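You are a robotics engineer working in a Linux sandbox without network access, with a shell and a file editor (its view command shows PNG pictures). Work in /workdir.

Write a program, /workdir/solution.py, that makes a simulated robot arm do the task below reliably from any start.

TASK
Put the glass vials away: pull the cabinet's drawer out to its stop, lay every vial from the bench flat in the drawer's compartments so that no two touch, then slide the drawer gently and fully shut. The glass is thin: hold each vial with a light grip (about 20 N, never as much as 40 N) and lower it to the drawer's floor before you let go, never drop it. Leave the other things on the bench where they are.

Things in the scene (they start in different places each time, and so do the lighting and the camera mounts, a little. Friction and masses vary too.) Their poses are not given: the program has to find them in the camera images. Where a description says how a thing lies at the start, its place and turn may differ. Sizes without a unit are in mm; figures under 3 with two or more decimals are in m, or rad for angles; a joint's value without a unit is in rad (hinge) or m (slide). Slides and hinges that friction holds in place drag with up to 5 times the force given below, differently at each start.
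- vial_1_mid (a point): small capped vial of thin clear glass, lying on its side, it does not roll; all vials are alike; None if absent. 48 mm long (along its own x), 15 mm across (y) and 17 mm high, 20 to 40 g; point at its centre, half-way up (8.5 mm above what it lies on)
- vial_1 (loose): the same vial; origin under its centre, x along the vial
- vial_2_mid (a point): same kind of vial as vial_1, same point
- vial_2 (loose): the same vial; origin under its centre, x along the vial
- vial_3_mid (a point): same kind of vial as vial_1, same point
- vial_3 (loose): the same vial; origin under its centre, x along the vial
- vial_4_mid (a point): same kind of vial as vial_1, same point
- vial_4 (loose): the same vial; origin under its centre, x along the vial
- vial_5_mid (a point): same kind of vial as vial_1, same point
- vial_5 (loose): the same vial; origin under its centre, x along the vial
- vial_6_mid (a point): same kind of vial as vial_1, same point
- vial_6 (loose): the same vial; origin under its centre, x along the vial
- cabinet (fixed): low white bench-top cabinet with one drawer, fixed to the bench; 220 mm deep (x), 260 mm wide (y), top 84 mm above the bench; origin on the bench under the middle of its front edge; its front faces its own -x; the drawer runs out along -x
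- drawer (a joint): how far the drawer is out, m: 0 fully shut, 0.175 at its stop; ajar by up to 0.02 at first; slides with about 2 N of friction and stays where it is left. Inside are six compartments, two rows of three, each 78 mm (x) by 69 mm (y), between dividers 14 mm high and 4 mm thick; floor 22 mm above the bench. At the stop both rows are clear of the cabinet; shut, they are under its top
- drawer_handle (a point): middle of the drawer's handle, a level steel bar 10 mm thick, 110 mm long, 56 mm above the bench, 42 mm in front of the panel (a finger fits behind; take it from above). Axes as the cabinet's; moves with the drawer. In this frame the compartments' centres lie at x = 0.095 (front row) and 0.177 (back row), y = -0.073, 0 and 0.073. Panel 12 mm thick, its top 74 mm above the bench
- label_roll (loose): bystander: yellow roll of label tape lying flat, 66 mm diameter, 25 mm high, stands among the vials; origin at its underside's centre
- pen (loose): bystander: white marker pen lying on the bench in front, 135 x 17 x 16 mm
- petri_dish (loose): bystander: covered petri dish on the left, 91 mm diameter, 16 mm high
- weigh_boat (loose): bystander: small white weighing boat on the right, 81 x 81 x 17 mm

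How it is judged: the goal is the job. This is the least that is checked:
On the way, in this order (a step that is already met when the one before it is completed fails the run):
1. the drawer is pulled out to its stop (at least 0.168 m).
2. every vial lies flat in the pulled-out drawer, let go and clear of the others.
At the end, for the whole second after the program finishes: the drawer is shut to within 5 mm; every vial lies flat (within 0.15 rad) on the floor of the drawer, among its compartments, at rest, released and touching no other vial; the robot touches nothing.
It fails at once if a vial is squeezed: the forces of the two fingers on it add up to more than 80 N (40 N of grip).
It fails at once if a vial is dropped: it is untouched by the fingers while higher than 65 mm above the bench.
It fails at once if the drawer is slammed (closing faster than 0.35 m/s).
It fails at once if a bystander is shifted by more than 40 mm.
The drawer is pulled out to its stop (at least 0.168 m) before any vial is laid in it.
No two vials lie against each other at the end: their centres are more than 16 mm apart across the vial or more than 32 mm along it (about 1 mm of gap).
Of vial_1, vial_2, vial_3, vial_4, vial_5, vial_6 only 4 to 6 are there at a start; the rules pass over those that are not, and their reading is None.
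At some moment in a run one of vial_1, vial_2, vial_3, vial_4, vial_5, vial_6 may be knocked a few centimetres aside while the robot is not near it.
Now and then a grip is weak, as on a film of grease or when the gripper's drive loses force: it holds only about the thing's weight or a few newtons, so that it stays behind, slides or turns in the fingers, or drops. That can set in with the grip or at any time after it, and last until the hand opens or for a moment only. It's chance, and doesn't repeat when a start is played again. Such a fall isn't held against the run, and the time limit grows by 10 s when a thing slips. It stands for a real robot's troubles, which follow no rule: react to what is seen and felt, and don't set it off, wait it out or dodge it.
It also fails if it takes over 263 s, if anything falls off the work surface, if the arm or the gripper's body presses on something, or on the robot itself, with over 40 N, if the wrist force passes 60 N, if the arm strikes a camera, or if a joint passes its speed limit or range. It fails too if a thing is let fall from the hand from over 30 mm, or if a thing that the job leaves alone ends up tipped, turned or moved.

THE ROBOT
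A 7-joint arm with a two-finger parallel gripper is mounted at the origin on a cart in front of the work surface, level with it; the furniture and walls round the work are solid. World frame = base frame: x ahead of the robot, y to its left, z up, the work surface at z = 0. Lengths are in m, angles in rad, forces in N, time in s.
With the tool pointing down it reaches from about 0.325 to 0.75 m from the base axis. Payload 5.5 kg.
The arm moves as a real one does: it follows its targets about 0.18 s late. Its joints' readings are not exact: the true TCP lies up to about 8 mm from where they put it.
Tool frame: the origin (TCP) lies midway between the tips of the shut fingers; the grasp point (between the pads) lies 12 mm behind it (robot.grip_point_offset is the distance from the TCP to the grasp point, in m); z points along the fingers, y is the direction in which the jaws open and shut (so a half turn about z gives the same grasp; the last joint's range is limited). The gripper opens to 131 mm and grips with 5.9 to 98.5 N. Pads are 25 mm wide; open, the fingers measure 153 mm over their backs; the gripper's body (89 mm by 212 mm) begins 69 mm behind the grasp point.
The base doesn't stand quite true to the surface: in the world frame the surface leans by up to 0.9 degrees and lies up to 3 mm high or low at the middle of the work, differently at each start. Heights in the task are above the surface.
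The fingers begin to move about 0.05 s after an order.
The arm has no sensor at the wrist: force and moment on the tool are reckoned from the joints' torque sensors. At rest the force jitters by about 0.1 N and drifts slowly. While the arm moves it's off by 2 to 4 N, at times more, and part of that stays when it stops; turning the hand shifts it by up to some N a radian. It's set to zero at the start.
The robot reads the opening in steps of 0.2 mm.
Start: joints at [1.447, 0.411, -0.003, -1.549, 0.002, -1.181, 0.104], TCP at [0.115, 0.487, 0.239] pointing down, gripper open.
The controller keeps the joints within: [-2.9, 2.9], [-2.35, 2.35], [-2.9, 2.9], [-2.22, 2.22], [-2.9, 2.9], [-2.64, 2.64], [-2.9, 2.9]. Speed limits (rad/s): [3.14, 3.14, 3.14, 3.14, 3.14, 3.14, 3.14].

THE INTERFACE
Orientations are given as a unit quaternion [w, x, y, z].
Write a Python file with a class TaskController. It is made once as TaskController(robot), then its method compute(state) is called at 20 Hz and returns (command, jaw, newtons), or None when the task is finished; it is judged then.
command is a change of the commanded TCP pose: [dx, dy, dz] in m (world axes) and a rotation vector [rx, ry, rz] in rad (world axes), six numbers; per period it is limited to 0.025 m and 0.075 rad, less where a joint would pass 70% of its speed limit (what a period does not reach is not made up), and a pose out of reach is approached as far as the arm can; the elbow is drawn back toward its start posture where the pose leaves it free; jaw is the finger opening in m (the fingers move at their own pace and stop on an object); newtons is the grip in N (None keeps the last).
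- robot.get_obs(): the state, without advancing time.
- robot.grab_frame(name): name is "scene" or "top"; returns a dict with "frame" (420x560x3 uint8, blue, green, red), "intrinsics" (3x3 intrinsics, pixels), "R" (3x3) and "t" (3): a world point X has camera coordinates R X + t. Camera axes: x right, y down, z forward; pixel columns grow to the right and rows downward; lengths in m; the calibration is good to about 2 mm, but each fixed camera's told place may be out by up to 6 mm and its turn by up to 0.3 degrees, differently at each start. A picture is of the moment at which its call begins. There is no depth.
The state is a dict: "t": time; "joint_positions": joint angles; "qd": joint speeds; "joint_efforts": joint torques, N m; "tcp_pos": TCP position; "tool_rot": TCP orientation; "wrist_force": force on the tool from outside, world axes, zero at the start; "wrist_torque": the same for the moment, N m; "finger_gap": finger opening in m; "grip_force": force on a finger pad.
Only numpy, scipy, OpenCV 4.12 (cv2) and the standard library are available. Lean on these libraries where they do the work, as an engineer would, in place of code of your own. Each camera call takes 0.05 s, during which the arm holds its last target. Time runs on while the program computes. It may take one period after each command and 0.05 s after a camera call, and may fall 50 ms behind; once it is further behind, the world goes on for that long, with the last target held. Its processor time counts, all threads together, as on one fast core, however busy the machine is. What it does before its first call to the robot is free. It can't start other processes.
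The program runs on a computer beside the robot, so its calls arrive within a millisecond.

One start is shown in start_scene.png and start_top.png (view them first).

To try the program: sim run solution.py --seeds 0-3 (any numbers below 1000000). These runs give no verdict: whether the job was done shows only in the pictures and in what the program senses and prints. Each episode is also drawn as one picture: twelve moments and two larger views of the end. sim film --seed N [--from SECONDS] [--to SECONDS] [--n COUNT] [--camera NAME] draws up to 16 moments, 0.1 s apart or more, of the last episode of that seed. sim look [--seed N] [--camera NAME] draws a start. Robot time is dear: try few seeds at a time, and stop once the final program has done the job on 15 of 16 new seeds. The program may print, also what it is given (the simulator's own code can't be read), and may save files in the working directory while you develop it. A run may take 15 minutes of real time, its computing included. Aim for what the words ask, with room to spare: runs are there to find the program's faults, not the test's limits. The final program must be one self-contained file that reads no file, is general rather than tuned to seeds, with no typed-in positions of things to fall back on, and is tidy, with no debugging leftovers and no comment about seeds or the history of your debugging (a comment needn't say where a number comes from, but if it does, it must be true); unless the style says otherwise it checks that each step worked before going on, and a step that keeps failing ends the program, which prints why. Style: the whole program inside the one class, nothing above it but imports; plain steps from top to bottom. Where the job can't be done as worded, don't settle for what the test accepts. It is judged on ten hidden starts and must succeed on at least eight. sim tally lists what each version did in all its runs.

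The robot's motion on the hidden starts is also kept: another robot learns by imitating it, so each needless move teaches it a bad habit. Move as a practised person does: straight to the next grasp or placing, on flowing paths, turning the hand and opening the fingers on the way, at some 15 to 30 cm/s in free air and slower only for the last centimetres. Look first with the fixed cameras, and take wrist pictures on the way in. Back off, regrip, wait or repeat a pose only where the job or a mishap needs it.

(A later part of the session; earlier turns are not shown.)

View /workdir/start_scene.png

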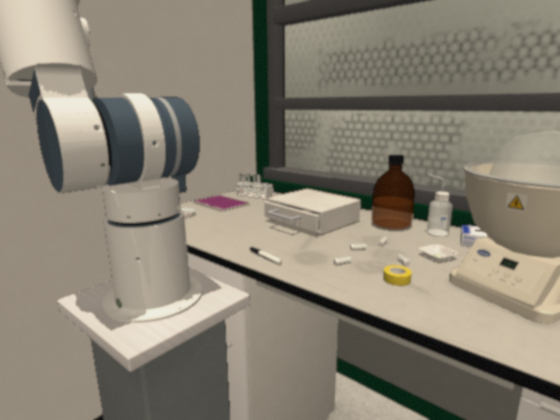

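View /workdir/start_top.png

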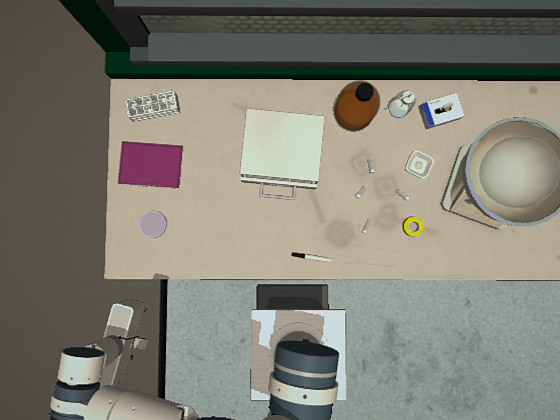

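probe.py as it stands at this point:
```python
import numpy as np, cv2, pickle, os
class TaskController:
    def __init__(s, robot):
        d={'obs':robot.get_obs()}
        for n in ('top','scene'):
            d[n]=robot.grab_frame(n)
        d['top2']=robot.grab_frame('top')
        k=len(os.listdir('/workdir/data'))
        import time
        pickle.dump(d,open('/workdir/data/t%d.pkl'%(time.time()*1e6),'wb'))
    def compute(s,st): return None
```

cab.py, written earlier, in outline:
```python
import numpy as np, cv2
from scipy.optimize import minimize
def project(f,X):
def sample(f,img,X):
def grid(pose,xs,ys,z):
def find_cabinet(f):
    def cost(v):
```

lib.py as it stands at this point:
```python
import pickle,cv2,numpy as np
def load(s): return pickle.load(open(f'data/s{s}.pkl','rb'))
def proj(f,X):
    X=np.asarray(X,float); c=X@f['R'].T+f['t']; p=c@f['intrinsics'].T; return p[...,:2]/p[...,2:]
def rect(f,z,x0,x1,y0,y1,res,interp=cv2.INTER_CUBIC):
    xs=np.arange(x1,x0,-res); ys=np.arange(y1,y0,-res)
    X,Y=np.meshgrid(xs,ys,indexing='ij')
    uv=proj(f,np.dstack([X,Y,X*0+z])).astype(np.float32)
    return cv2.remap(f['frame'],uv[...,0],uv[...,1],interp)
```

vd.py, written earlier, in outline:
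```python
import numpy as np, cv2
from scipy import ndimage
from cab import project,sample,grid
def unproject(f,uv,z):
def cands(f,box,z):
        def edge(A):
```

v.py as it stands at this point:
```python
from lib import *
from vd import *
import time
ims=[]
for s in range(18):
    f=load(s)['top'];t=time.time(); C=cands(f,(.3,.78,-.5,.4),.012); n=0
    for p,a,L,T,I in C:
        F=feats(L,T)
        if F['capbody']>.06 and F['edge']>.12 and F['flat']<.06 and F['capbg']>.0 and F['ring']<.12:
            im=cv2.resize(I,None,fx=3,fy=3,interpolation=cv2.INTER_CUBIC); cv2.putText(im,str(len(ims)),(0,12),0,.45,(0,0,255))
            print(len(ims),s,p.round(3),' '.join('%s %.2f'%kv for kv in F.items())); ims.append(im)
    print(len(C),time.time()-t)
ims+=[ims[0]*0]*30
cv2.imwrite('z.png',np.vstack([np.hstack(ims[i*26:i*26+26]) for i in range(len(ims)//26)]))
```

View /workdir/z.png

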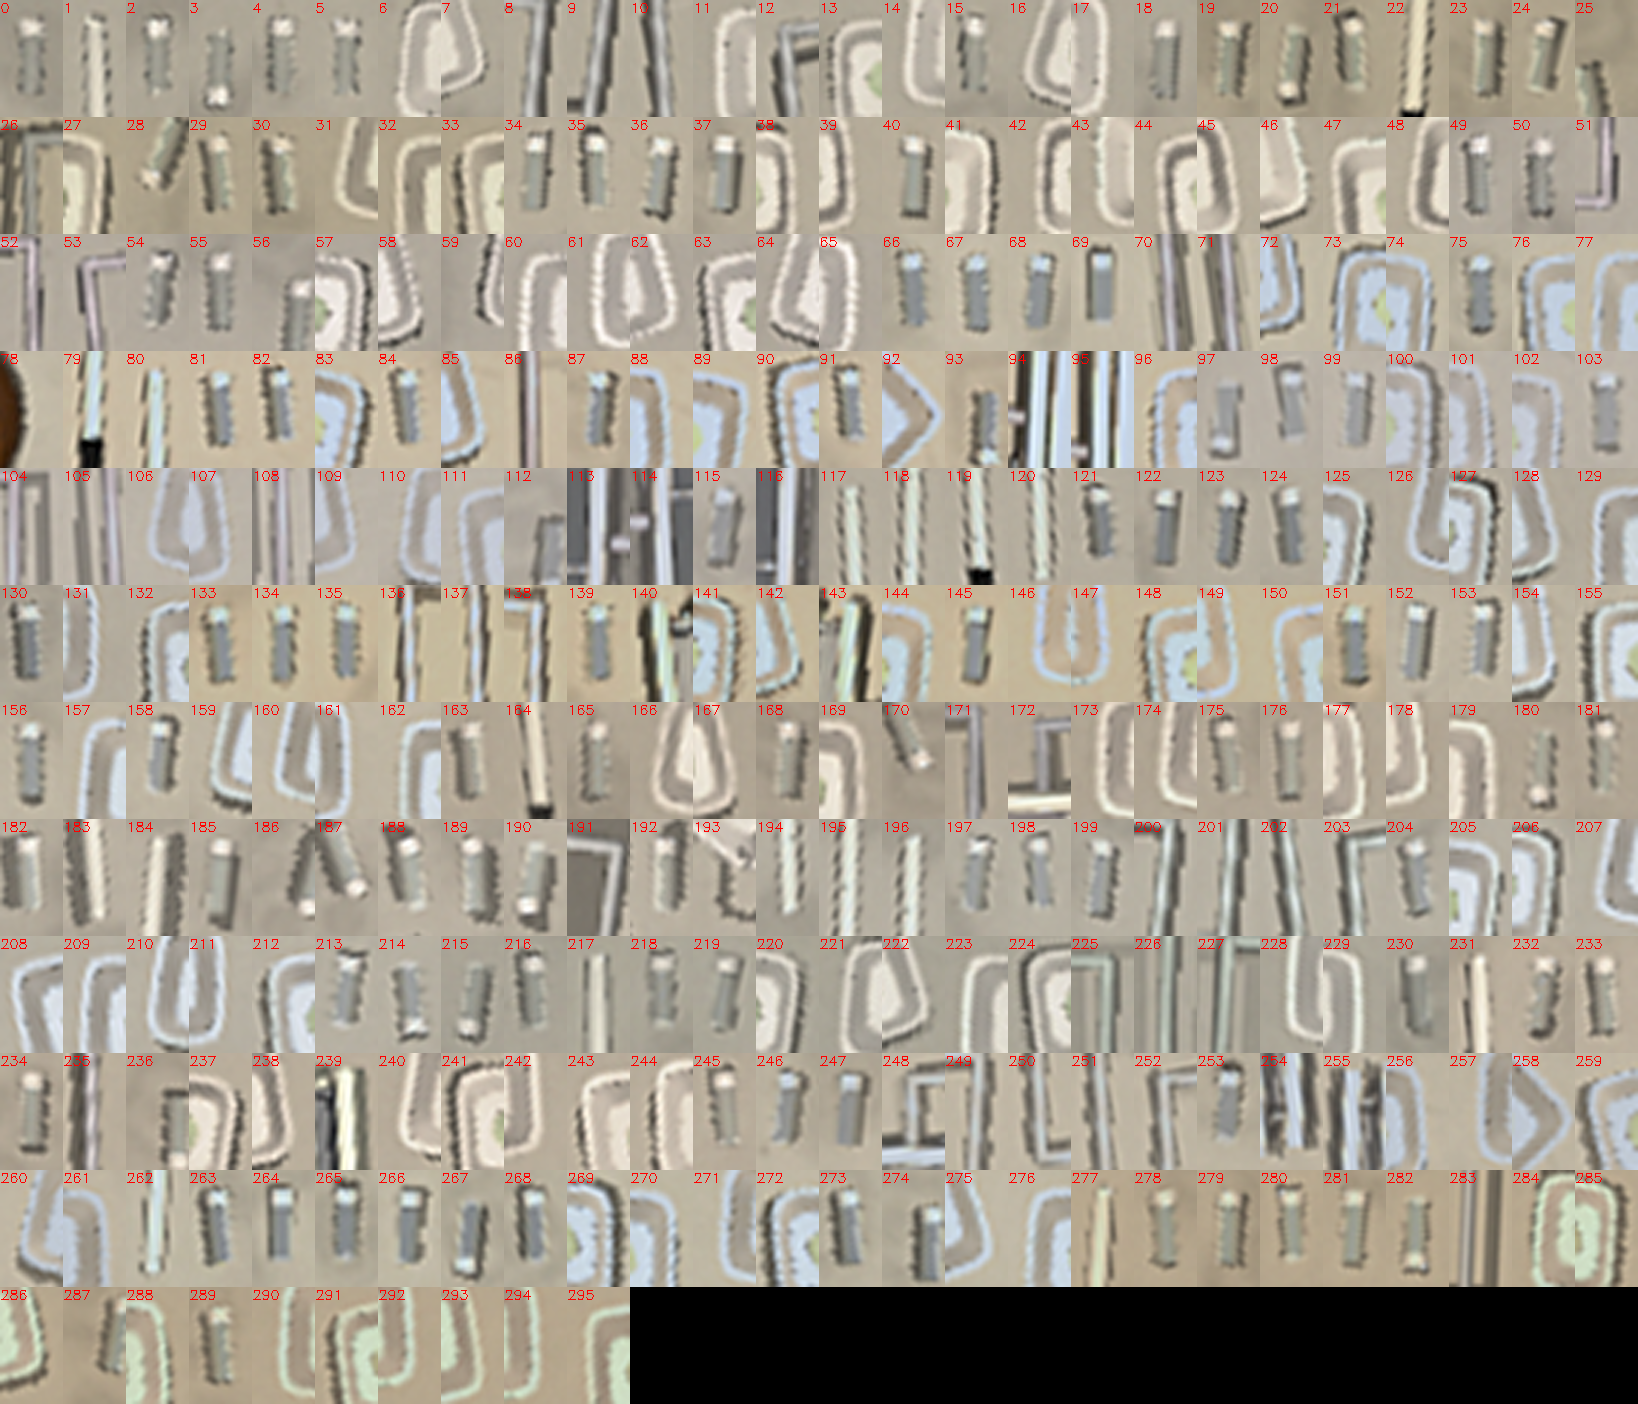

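```bash
cd /workdir; for s in $(seq 18 41); do sim run probe.py --seeds $s >/dev/null; mv data/t*.pkl data/s$s.pkl; done
cat > vd.py <<'E'
import numpy as np, cv2
from cab import project,sample,grid
def cands(f,box,z):
    img=np.log(f['frame'].astype(np.float32)+20)
    lum=(img[...,0]+img[...,1])/2; two=np.dstack([lum,lum-img[...,2]])
    res=.0015
    g=grid((0,0,0),np.arange(box[0],box[1],res),np.arange(box[2],box[3],res),z)
    L=sample(f,lum,g)
    pk=cv2.GaussianBlur(L,(0,0),2.0)
    spot=pk-cv2.morphologyEx(pk,cv2.MORPH_OPEN,np.ones((15,15),np.uint8))
    ij=np.argwhere((pk==cv2.dilate(pk,np.ones((7,7))))&(spot>.05))
    out=[]
    along=np.arange(-.018,.0581,.002); across=np.arange(-.02,.0201,.002)
    a_,c_=np.meshgrid(np.arange(.009,.0411,.004),np.arange(-.012,.0121,.002),indexing='ij')
    th=np.arange(24)*np.pi/12
    for i,j in ij:
        p=g[i,j]
        ring=sample(f,lum,(p+.012*np.c_[np.cos(th),np.sin(th),0*th])[None])[0]
        sp=pk[i,j]-np.sort(ring)[-3]
        if sp<.02: continue
        def edge(A):
            c,s=np.cos(A)[:,None],np.sin(A)[:,None]
            P=np.dstack([p[0]+c*a_.ravel()-s*c_.ravel(),p[1]+s*a_.ravel()+c*c_.ravel(),np.full((len(A),a_.size),z)])
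            v=sample(f,two,P).reshape(len(A),*a_.shape,2)
            m=v.mean(1); d=m[:,2:]-m[:,:-2]
            t=m[:,4:9,1].mean(1)-m[:,[0,1,-2,-1],1].mean(1)
            return np.sqrt((d[...,0]**2).mean(1))+2*t
        A=np.arange(0,2*np.pi,np.pi/18)
        a=A[edge(A).argmax()]; B=a+np.linspace(-.16,.16,17); a=B[edge(B).argmax()]
        G=grid((p[0],p[1],a),along,across,z); V=sample(f,two,G)
        F=feats(V[...,0],V[...,1]); F['spot']=sp
        out.append((p[:2],a,F,sample(f,f['frame'],G)))
    return out
def feats(L,T):
    cap=L[8:11,9:12].mean(); body=L[14:29,8:13]; bm=body.mean()
    D=np.diff(L[:,4:17],axis=1)
    e=lambda r: np.abs(D[r].mean(0)).sum()
    t=lambda r: T[r,8:13].mean()-np.median(T[r][:,[2,3,4,-5,-4,-3]])
    return dict(capbody=cap-bm,flat=body.mean(1).std(),edge=min(e(slice(14,21)),e(slice(22,29))),far=e(slice(36,39)),tint=min(t(slice(14,21)),t(slice(22,29))))
E
cat > v.py <<'E'
from lib import *
from vd import *
import time
ims=[];X=[]
for s in range(42):
    f=load(s)['top'];t=time.time(); C=cands(f,(.3,.78,-.5,.4),.012); n=0
    for p,a,F,I in C:
        if F['capbody']>.1 and F['edge']>.12 and F['flat']<.09 and F['spot']>.06:
            X.append((F['spot'],s,p,F,I))
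print(time.time()-t)
X.sort(key=lambda x:x[0])
for _,s,p,F,I in X:
    im=cv2.resize(I,None,fx=3,fy=3,interpolation=cv2.INTER_CUBIC); cv2.putText(im,str(len(ims)),(0,12),0,.45,(0,0,255))
    if len(ims)<70: print(len(ims),s,p.round(3),' '.join('%s %.2f'%kv for kv in F.items()))
    ims.append(im)
ims+=[ims[0]*0]*30
cv2.imwrite('z.png',np.vstack([np.hstack(ims[i*26:i*26+26]) for i in range(len(ims)//26)]))
E
python3 v.py
```

View /workdir/z.png

```text
0.08699798583984375
0 13 [0.66  0.141] capbody 0.35 flat 0.06 edge 1.03 far 1.46 tint 0.00 spot 0.06
1 6 [0.407 0.031] capbody 1.18 flat 0.07 edge 2.26 far 0.71 tint 0.02 spot 0.06
2 1 [ 0.443 -0.396] capbody 0.14 flat 0.06 edge 0.99 far 0.10 tint 0.05 spot 0.06
3 25 [0.575 0.198] capbody 0.19 flat 0.03 edge 0.47 far 1.26 tint -0.02 spot 0.06
4 38 [ 0.674 -0.357] capbody 0.10 flat 0.01 edge 0.68 far 0.51 tint 0.07 spot 0.07
5 17 [ 0.509 -0.243] capbody 0.14 flat 0.06 edge 0.68 far 0.07 tint 0.10 spot 0.07
6 24 [ 0.603 -0.156] capbody 0.42 flat 0.01 edge 1.16 far 0.04 tint 0.07 spot 0.07
7 34 [ 0.678 -0.386] capbody 0.15 flat 0.01 edge 0.77 far 0.68 tint 0.08 spot 0.07
8 25 [0.564 0.132] capbody 0.46 flat 0.01 edge 0.54 far 0.58 tint 0.00 spot 0.07
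9 26 [ 0.414 -0.006] capbody 1.43 flat 0.06 edge 2.62 far 0.50 tint 0.02 spot 0.08
10 37 [ 0.648 -0.056] capbody 0.10 flat 0.01 edge 2.70 far 3.82 tint 0.07 spot 0.08
11 30 [0.645 0.105] capbody 0.14 flat 0.05 edge 2.01 far 2.06 tint -0.03 spot 0.08
12 32 [ 0.543 -0.203] capbody 0.37 flat 0.03 edge 0.64 far 0.05 tint 0.06 spot 0.08
13 21 [0.399 0.042] capbody 1.32 flat 0.07 edge 2.41 far 1.09 tint 0.02 spot 0.09
14 1 [ 0.779 -0.44 ] capbody 0.14 flat 0.04 edge 0.57 far 0.89 tint 0.69 spot 0.09
15 7 [ 0.398 -0.228] capbody 0.50 flat 0.01 edge 0.93 far 0.02 tint 0.09 spot 0.09
16 32 [ 0.684 -0.221] capbody 0.38 flat 0.03 edge 0.69 far 0.05 tint 0.06 spot 0.09
17 23 [ 0.614 -0.357] capbody 0.13 flat 0.01 edge 1.46 far 1.23 tint 0.01 spot 0.10
18 24 [ 0.453 -0.072] capbody 0.48 flat 0.02 edge 0.83 far 0.12 tint 0.09 spot 0.10
19 41 [0.6  0.01] capbody 0.11 flat 0.03 edge 1.33 far 1.37 tint 0.00 spot 0.10
20 17 [0.618 0.129] capbody 0.13 flat 0.07 edge 0.51 far 0.19 tint 0.06 spot 0.10
21 24 [0.578 0.204] capbody 0.69 flat 0.06 edge 2.25 far 2.39 tint -0.07 spot 0.10
22 0 [0.647 0.03 ] capbody 0.31 flat 0.09 edge 1.85 far 1.18 tint -0.02 spot 0.11
23 4 [ 0.551 -0.377] capbody 0.37 flat 0.03 edge 0.94 far 0.05 tint 0.11 spot 0.11
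24 6 [ 0.53 -0.21] capbody 0.27 flat 0.01 edge 0.70 far 0.03 tint 0.07 spot 0.11
25 33 [ 0.438 -0.207] capbody 0.23 flat 0.08 edge 0.15 far 2.55 tint -0.00 spot 0.11
26 6 [ 0.66  -0.002] capbody 0.51 flat 0.03 edge 1.14 far 1.34 tint -0.01 spot 0.11
27 16 [ 0.551 -0.008] capbody 0.50 flat 0.04 edge 1.74 far 2.26 tint 0.00 spot 0.12
28 20 [ 0.503 -0.236] capbody 0.18 flat 0.02 edge 0.83 far 0.03 tint 0.02 spot 0.12
29 4 [ 0.489 -0.242] capbody 0.38 flat 0.01 edge 0.59 far 0.03 tint 0.11 spot 0.12
30 5 [ 0.54  -0.383] capbody 0.36 flat 0.04 edge 0.85 far 0.03 tint 0.13 spot 0.12
31 16 [ 0.509 -0.177] capbody 0.47 flat 0.01 edge 0.66 far 0.05 tint 0.11 spot 0.12
32 4 [ 0.533 -0.081] capbody 0.39 flat 0.01 edge 0.66 far 0.09 tint 0.11 spot 0.12
33 33 [ 0.533 -0.23 ] capbody 0.33 flat 0.04 edge 0.60 far 0.55 tint 0.04 spot 0.12
34 24 [ 0.56  -0.276] capbody 0.48 flat 0.01 edge 0.81 far 0.06 tint 0.10 spot 0.12
35 34 [0.399 0.001] capbody 1.14 flat 0.09 edge 2.21 far 0.70 tint 0.02 spot 0.12
36 8 [ 0.483 -0.026] capbody 0.39 flat 0.01 edge 0.70 far 0.09 tint 0.16 spot 0.12
37 25 [0.543 0.187] capbody 0.23 flat 0.03 edge 1.24 far 0.55 tint 0.04 spot 0.12
38 6 [ 0.404 -0.368] capbody 0.29 flat 0.03 edge 0.50 far 0.03 tint 0.07 spot 0.13
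39 6 [ 0.606 -0.095] capbody 0.30 flat 0.01 edge 0.32 far 0.03 tint 0.07 spot 0.13
40 22 [ 0.554 -0.15 ] capbody 0.42 flat 0.02 edge 0.56 far 0.06 tint 0.14 spot 0.13
41 38 [ 0.444 -0.194] capbody 0.36 flat 0.01 edge 0.58 far 0.06 tint 0.09 spot 0.13
42 35 [0.396 0.009] capbody 1.14 flat 0.08 edge 2.10 far 0.65 tint 0.02 spot 0.13
43 31 [ 0.627 -0.089] capbody 0.41 flat 0.04 edge 1.45 far 0.03 tint 0.10 spot 0.13
44 8 [ 0.543 -0.107] capbody 0.41 flat 0.01 edge 0.54 far 0.06 tint 0.17 spot 0.14
45 20 [ 0.536 -0.383] capbody 0.16 flat 0.02 edge 0.84 far 0.04 tint 0.02 spot 0.14
46 6 [ 0.68  -0.254] capbody 0.32 flat 0.01 edge 0.58 far 0.08 tint 0.06 spot 0.14
47 37 [ 0.567 -0.254] capbody 0.37 flat 0.01 edge 0.68 far 0.08 tint 0.08 spot 0.14
48 5 [ 0.642 -0.273] capbody 0.39 flat 0.03 edge 1.09 far 0.09 tint 0.14 spot 0.14
49 36 [ 0.419 -0.213] capbody 0.34 flat 0.02 edge 0.46 far 0.04 tint 0.12 spot 0.14
50 39 [ 0.635 -0.116] capbody 0.31 flat 0.01 edge 0.52 far 0.02 tint 0.11 spot 0.14
51 12 [ 0.501 -0.141] capbody 0.31 flat 0.02 edge 0.62 far 0.03 tint 0.07 spot 0.14
52 5 [ 0.591 -0.18 ] capbody 0.37 flat 0.02 edge 0.85 far 0.02 tint 0.14 spot 0.14
53 34 [ 0.467 -0.135] capbody 0.38 flat 0.02 edge 0.78 far 0.06 tint 0.11 spot 0.14
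54 5 [ 0.507 -0.222] capbody 0.42 flat 0.01 edge 0.88 far 0.03 tint 0.13 spot 0.15
55 33 [ 0.671 -0.245] capbody 0.30 flat 0.03 edge 0.76 far 0.17 tint 0.04 spot 0.15
56 22 [ 0.471 -0.225] capbody 0.43 flat 0.01 edge 0.62 far 0.03 tint 0.13 spot 0.15
57 36 [ 0.506 -0.234] capbody 0.33 flat 0.02 edge 0.70 far 0.04 tint 0.11 spot 0.15
58 34 [ 0.386 -0.231] capbody 0.39 flat 0.01 edge 0.70 far 0.04 tint 0.10 spot 0.15
59 7 [ 0.417 -0.404] capbody 0.46 flat 0.05 edge 0.78 far 0.07 tint 0.08 spot 0.15
60 39 [ 0.461 -0.186] capbody 0.32 flat 0.01 edge 0.63 far 0.04 tint 0.10 spot 0.15
61 3 [ 0.572 -0.357] capbody 0.40 flat 0.03 edge 0.75 far 0.02 tint 0.04 spot 0.15
62 39 [ 0.672 -0.278] capbody 0.33 flat 0.01 edge 0.47 far 0.11 tint 0.11 spot 0.15
63 38 [ 0.554 -0.374] capbody 0.34 flat 0.02 edge 0.70 far 0.05 tint 0.09 spot 0.15
64 13 [ 0.524 -0.222] capbody 0.32 flat 0.04 edge 0.66 far 0.06 tint 0.04 spot 0.15
65 33 [ 0.485 -0.287] capbody 0.29 flat 0.02 edge 0.64 far 0.09 tint 0.04 spot 0.15
66 15 [ 0.39 -0.18] capbody 0.35 flat 0.02 edge 0.64 far 0.04 tint 0.09 spot 0.15
67 8 [ 0.606 -0.159] capbody 0.36 flat 0.02 edge 0.96 far 0.04 tint 0.16 spot 0.15
68 13 [ 0.534 -0.17 ] capbody 0.37 flat 0.02 edge 0.57 far 0.03 tint 0.04 spot 0.15
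69 38 [ 0.518 -0.198] capbody 0.35 flat 0.01 edge 0.62 far 0.05 tint 0.09 spot 0.15
```

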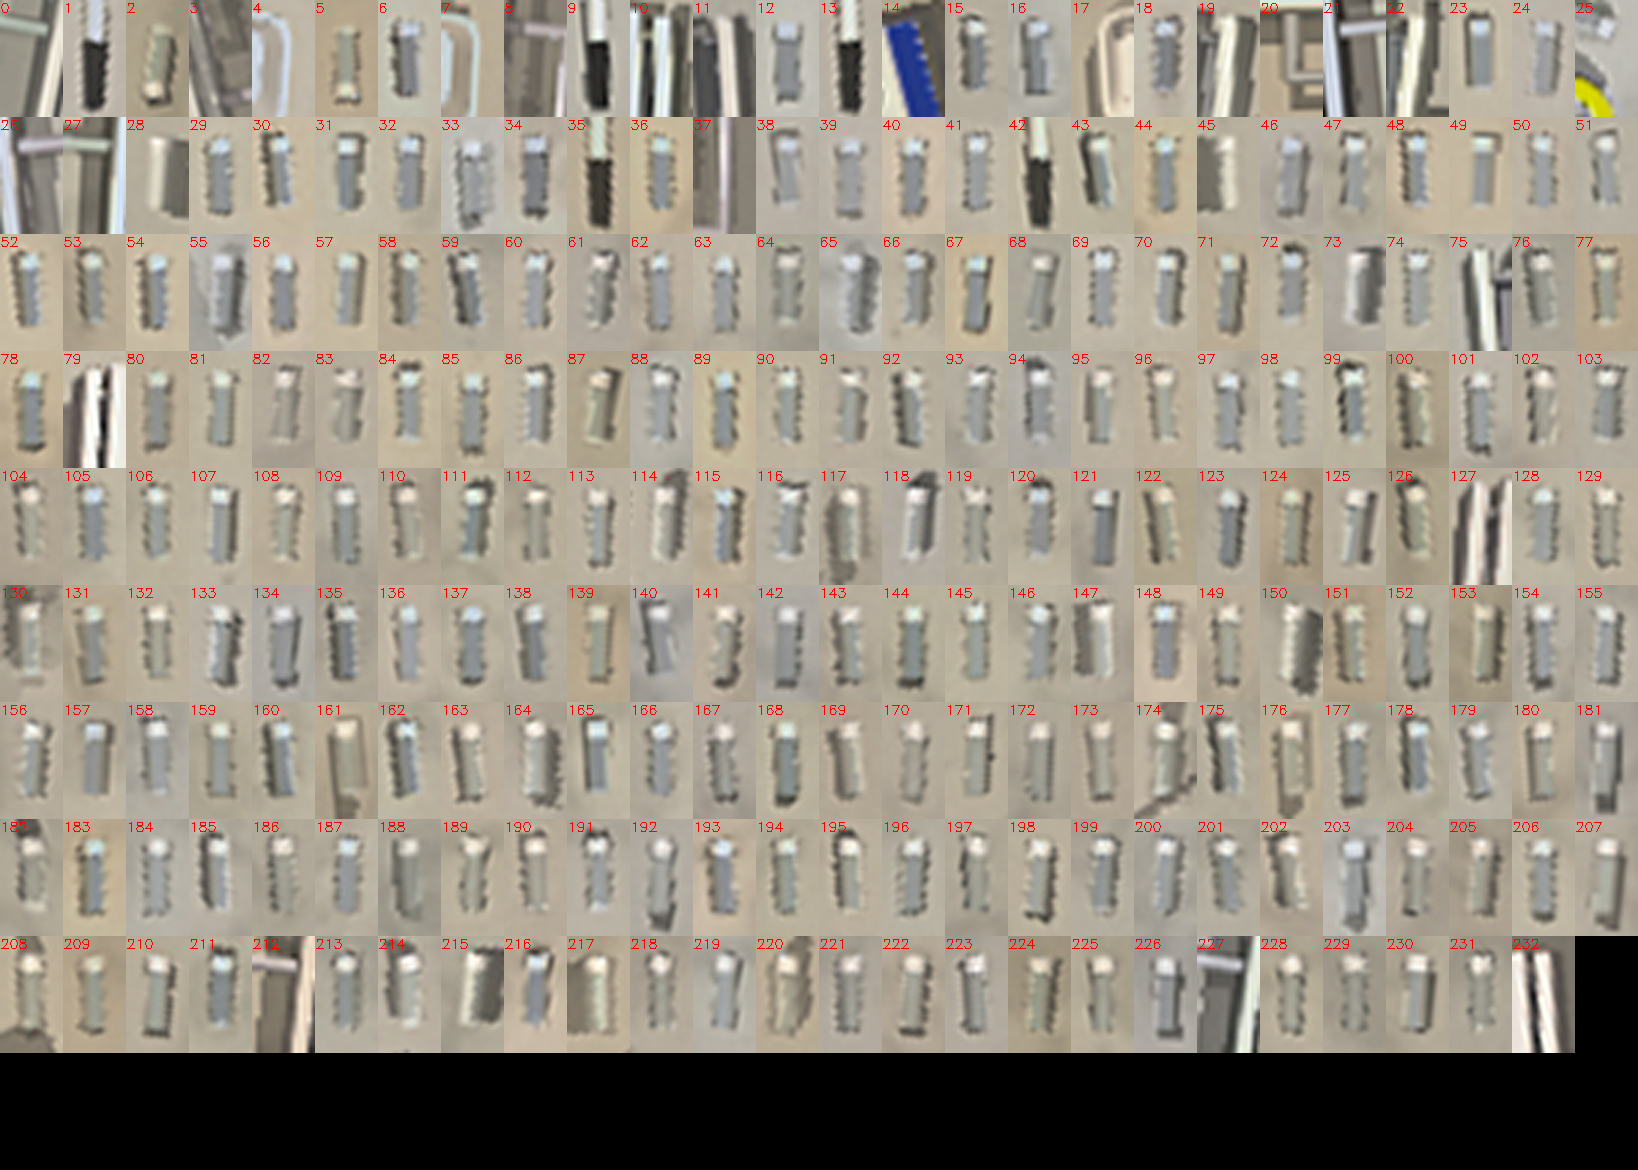

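```bash
cd /workdir; cat > v.py <<'E'
from lib import *
from vd import *
from cab import *
ims=[]
for s in range(18,42):
    f=load(s)['top']; C=cands(f,(.3,.78,-.5,.4),.012); P,_,_=find_cabinet(f); d,_=find_panel(f,P,-.002,.03)
    im=rect(f,.012,.3,.86,-.52,.28,.002); px=lambda p:(int((.28-p[1])/.002),int((.86-p[0])/.002))
    K=[]
    for p,a,F,I in sorted(C,key=lambda c:-c[2]['capbody']):
        c=p+.019*np.array([np.cos(a),np.sin(a)])
        if .1<F['capbody']<.75 and F['edge']>.2 and F['flat']<.09 and F['spot']>.03 and F['tint']>.005 and F['far']<.5*F['edge']+.3 and all(np.linalg.norm(c-k)>.014 for k in K):
            K.append(c); cv2.circle(im,px(c),16,(0,0,255),1)
            if F['capbody']<.22 or F['far']>.3: print(s,c.round(3),' '.join('%s %.2f'%kv for kv in F.items()))
    cv2.polylines(im,[np.array([px(q) for q in grid(P,[-.187,.22],[-.126,.126],0).reshape(4,3)[[0,1,3,2]]])],True,(255,0,0))
    cv2.putText(im,'%d n=%d'%(s,len(K)),(0,270),0,.6,(0,0,255))
    ims.append(im[:280,:400])
ims+=[ims[0]*0]
cv2.imwrite('z.png',np.vstack([np.hstack(ims[i*5:i*5+5]) for i in range(5)]))
E
python3 v.py
```

View /workdir/z.png

```text
18 [ 0.607 -0.419] capbody 0.16 flat 0.02 edge 0.70 far 0.59 tint 0.01 spot 0.04
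20 [ 0.459 -0.145] capbody 0.25 flat 0.03 edge 0.93 far 0.32 tint 0.02 spot 0.20
20 [ 0.521 -0.235] capbody 0.18 flat 0.02 edge 0.83 far 0.03 tint 0.02 spot 0.12
20 [ 0.517 -0.377] capbody 0.16 flat 0.02 edge 0.84 far 0.04 tint 0.02 spot 0.14
22 [ 0.583 -0.408] capbody 0.12 flat 0.03 edge 0.69 far 0.47 tint 0.06 spot 0.06
22 [ 0.656 -0.387] capbody 0.10 flat 0.03 edge 0.54 far 0.56 tint 0.09 spot 0.06
23 [ 0.688 -0.372] capbody 0.10 flat 0.02 edge 1.09 far 0.04 tint 0.01 spot 0.04
25 [ 0.578 -0.352] capbody 0.37 flat 0.03 edge 0.67 far 0.43 tint 0.06 spot 0.21
25 [ 0.439 -0.133] capbody 0.34 flat 0.02 edge 0.88 far 0.52 tint 0.06 spot 0.18
25 [0.543 0.206] capbody 0.23 flat 0.03 edge 1.24 far 0.55 tint 0.04 spot 0.12
25 [0.543 0.186] capbody 0.13 flat 0.01 edge 1.62 far 1.09 tint 0.04 spot 0.03
30 [ 0.642 -0.205] capbody 0.35 flat 0.04 edge 1.02 far 0.46 tint 0.04 spot 0.21
30 [ 0.588 -0.129] capbody 0.35 flat 0.01 edge 0.58 far 0.56 tint 0.04 spot 0.22
33 [ 0.632 -0.165] capbody 0.36 flat 0.02 edge 0.71 far 0.59 tint 0.04 spot 0.23
33 [ 0.526 -0.212] capbody 0.33 flat 0.04 edge 0.60 far 0.55 tint 0.04 spot 0.12
34 [ 0.678 -0.405] capbody 0.15 flat 0.01 edge 0.77 far 0.68 tint 0.08 spot 0.07
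34 [ 0.626 -0.452] capbody 0.10 flat 0.03 edge 0.52 far 0.09 tint 0.09 spot 0.05
37 [ 0.659 -0.435] capbody 0.11 flat 0.02 edge 0.49 far 0.52 tint 0.06 spot 0.05
38 [ 0.674 -0.376] capbody 0.10 flat 0.01 edge 0.68 far 0.51 tint 0.07 spot 0.07
```

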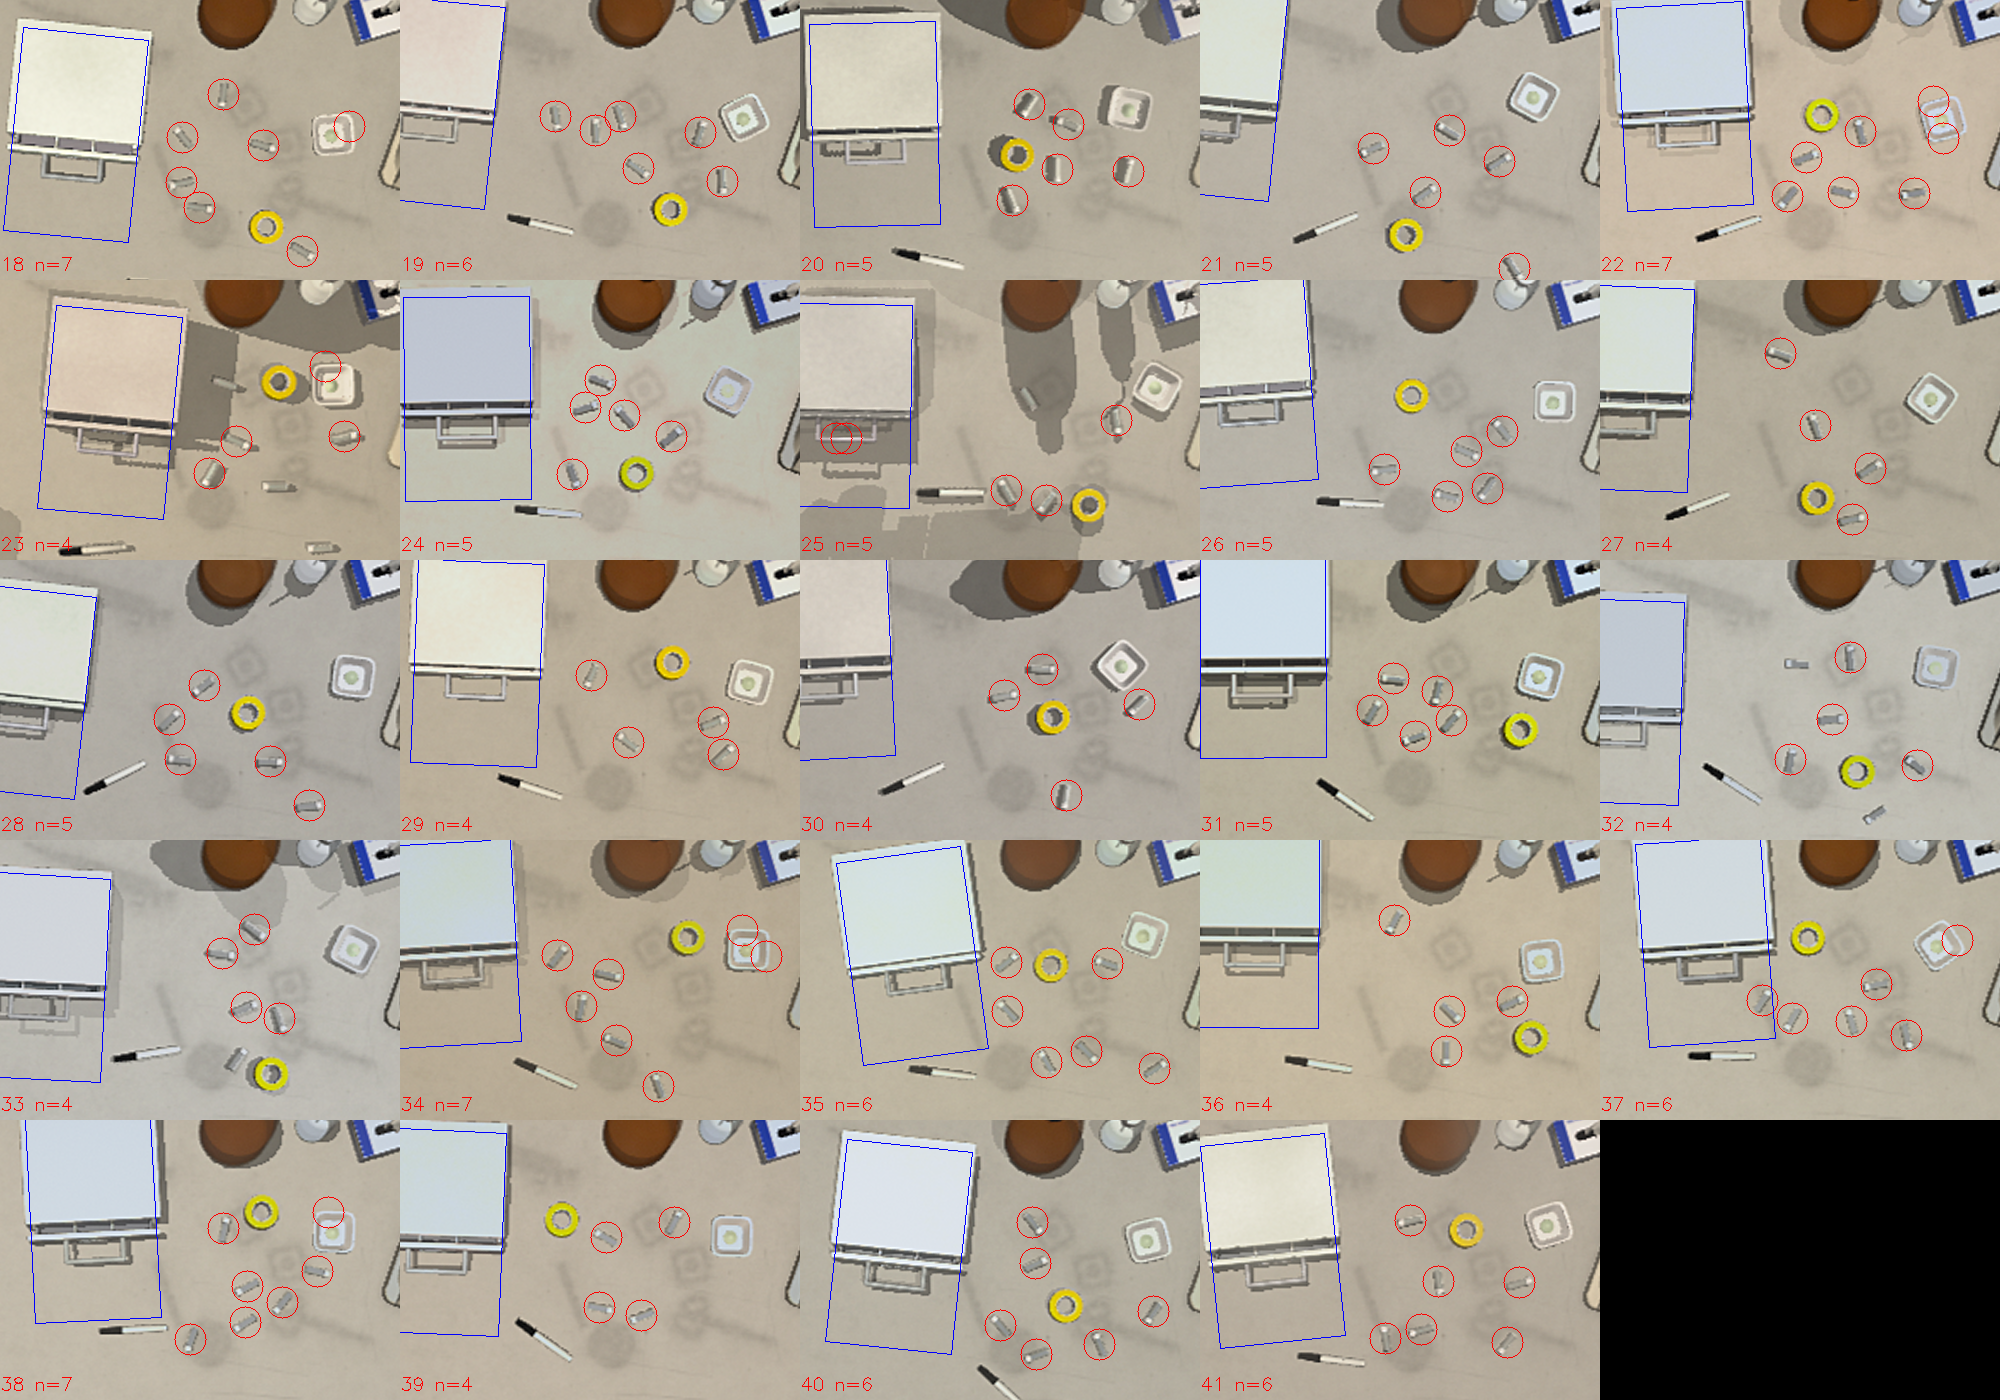

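```bash
cd /workdir; cat > v.py <<'E'
from lib import *
from vd import *
from cab import *
H=[(23,.655,-.175),(23,.448,-.275),(23,.325,-.36),(25,.62,-.175),(32,.652,-.11),(32,.35,-.27),(33,.42,-.19),(20,.521,-.235),(20,.517,-.377),(37,.54,-.043)]
a=[];b=[];c=[]
for s,x,y in H:
    d=load(s);f=d['top']
    im=rect(f,.012,x-.05,x+.05,y-.05,y+.05,.0005)[:200,:200]; a.append(im)
    l=np.log(im.astype(np.float32)+20); t=(l[...,0]+l[...,1])/2-l[...,2]; t=np.clip(128+(t-np.median(t))*1200,0,255).astype(np.uint8); b.append(np.dstack([t]*3))
    p=proj(d['scene'],[x,y,.008]); k=6; c.append(cv2.warpAffine(d['scene']['frame'],np.array([[k,0,100-p[0]*k],[0,k,100-p[1]*k]]),(200,200),flags=cv2.INTER_CUBIC))
    for p,an,F,I in cands(f,(x-.06,x+.06,y-.06,y+.06),.012):
        if np.hypot(*(p-[x,y]))<.035: print(s,p.round(3),round(an,2),' '.join('%s %.2f'%kv for kv in F.items()))
cv2.imwrite('z.png',np.vstack([np.hstack(a),np.hstack(b),np.hstack(c)]))
E
python3 v.py; python3 -c "import torch" ; python3 -c "import sklearn"
```

View /workdir/z.png

```text
23 [ 0.658 -0.157] 4.38 capbody 0.09 flat 0.08 edge 0.54 far 0.79 tint 0.04 spot 0.06
23 [ 0.448 -0.251] 4.63 capbody 0.37 flat 0.01 edge 0.79 far 0.94 tint 0.05 spot 0.20
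23 [ 0.45 -0.29] 1.57 capbody 0.01 flat 0.10 edge 0.71 far 0.05 tint 0.04 spot 0.02
23 [ 0.324 -0.34 ] 4.73 capbody 0.35 flat 0.01 edge 0.78 far 0.77 tint 0.04 spot 0.22
25 [ 0.636 -0.169] 3.69 capbody 0.05 flat 0.01 edge 0.84 far 0.07 tint 0.03 spot 0.06
32 [ 0.34  -0.258] 5.39 capbody 0.38 flat 0.04 edge 1.01 far 0.04 tint 0.06 spot 0.02
33 [ 0.438 -0.208] 4.42 capbody 0.23 flat 0.08 edge 0.15 far 2.56 tint -0.00 spot 0.11
20 [ 0.502 -0.236] 0.08 capbody 0.19 flat 0.02 edge 0.82 far 0.04 tint 0.02 spot 0.13
20 [ 0.507 -0.375] 6.15 capbody 0.10 flat 0.06 edge 0.83 far 0.02 tint 0.02 spot 0.04
20 [ 0.537 -0.383] 2.81 capbody 0.19 flat 0.02 edge 0.84 far 0.04 tint 0.02 spot 0.16
37 [ 0.555 -0.055] 2.56 capbody 0.36 flat 0.01 edge 0.63 far 0.03 tint 0.08 spot 0.19
Traceback (most recent call last):
  File "<string>", line 1, in <module>
    import torch
ModuleNotFoundError: No module named 'torch'
Traceback (most recent call last):
  File "<string>", line 1, in <module>
    import sklearn
ModuleNotFoundError: No module named 'sklearn'
```

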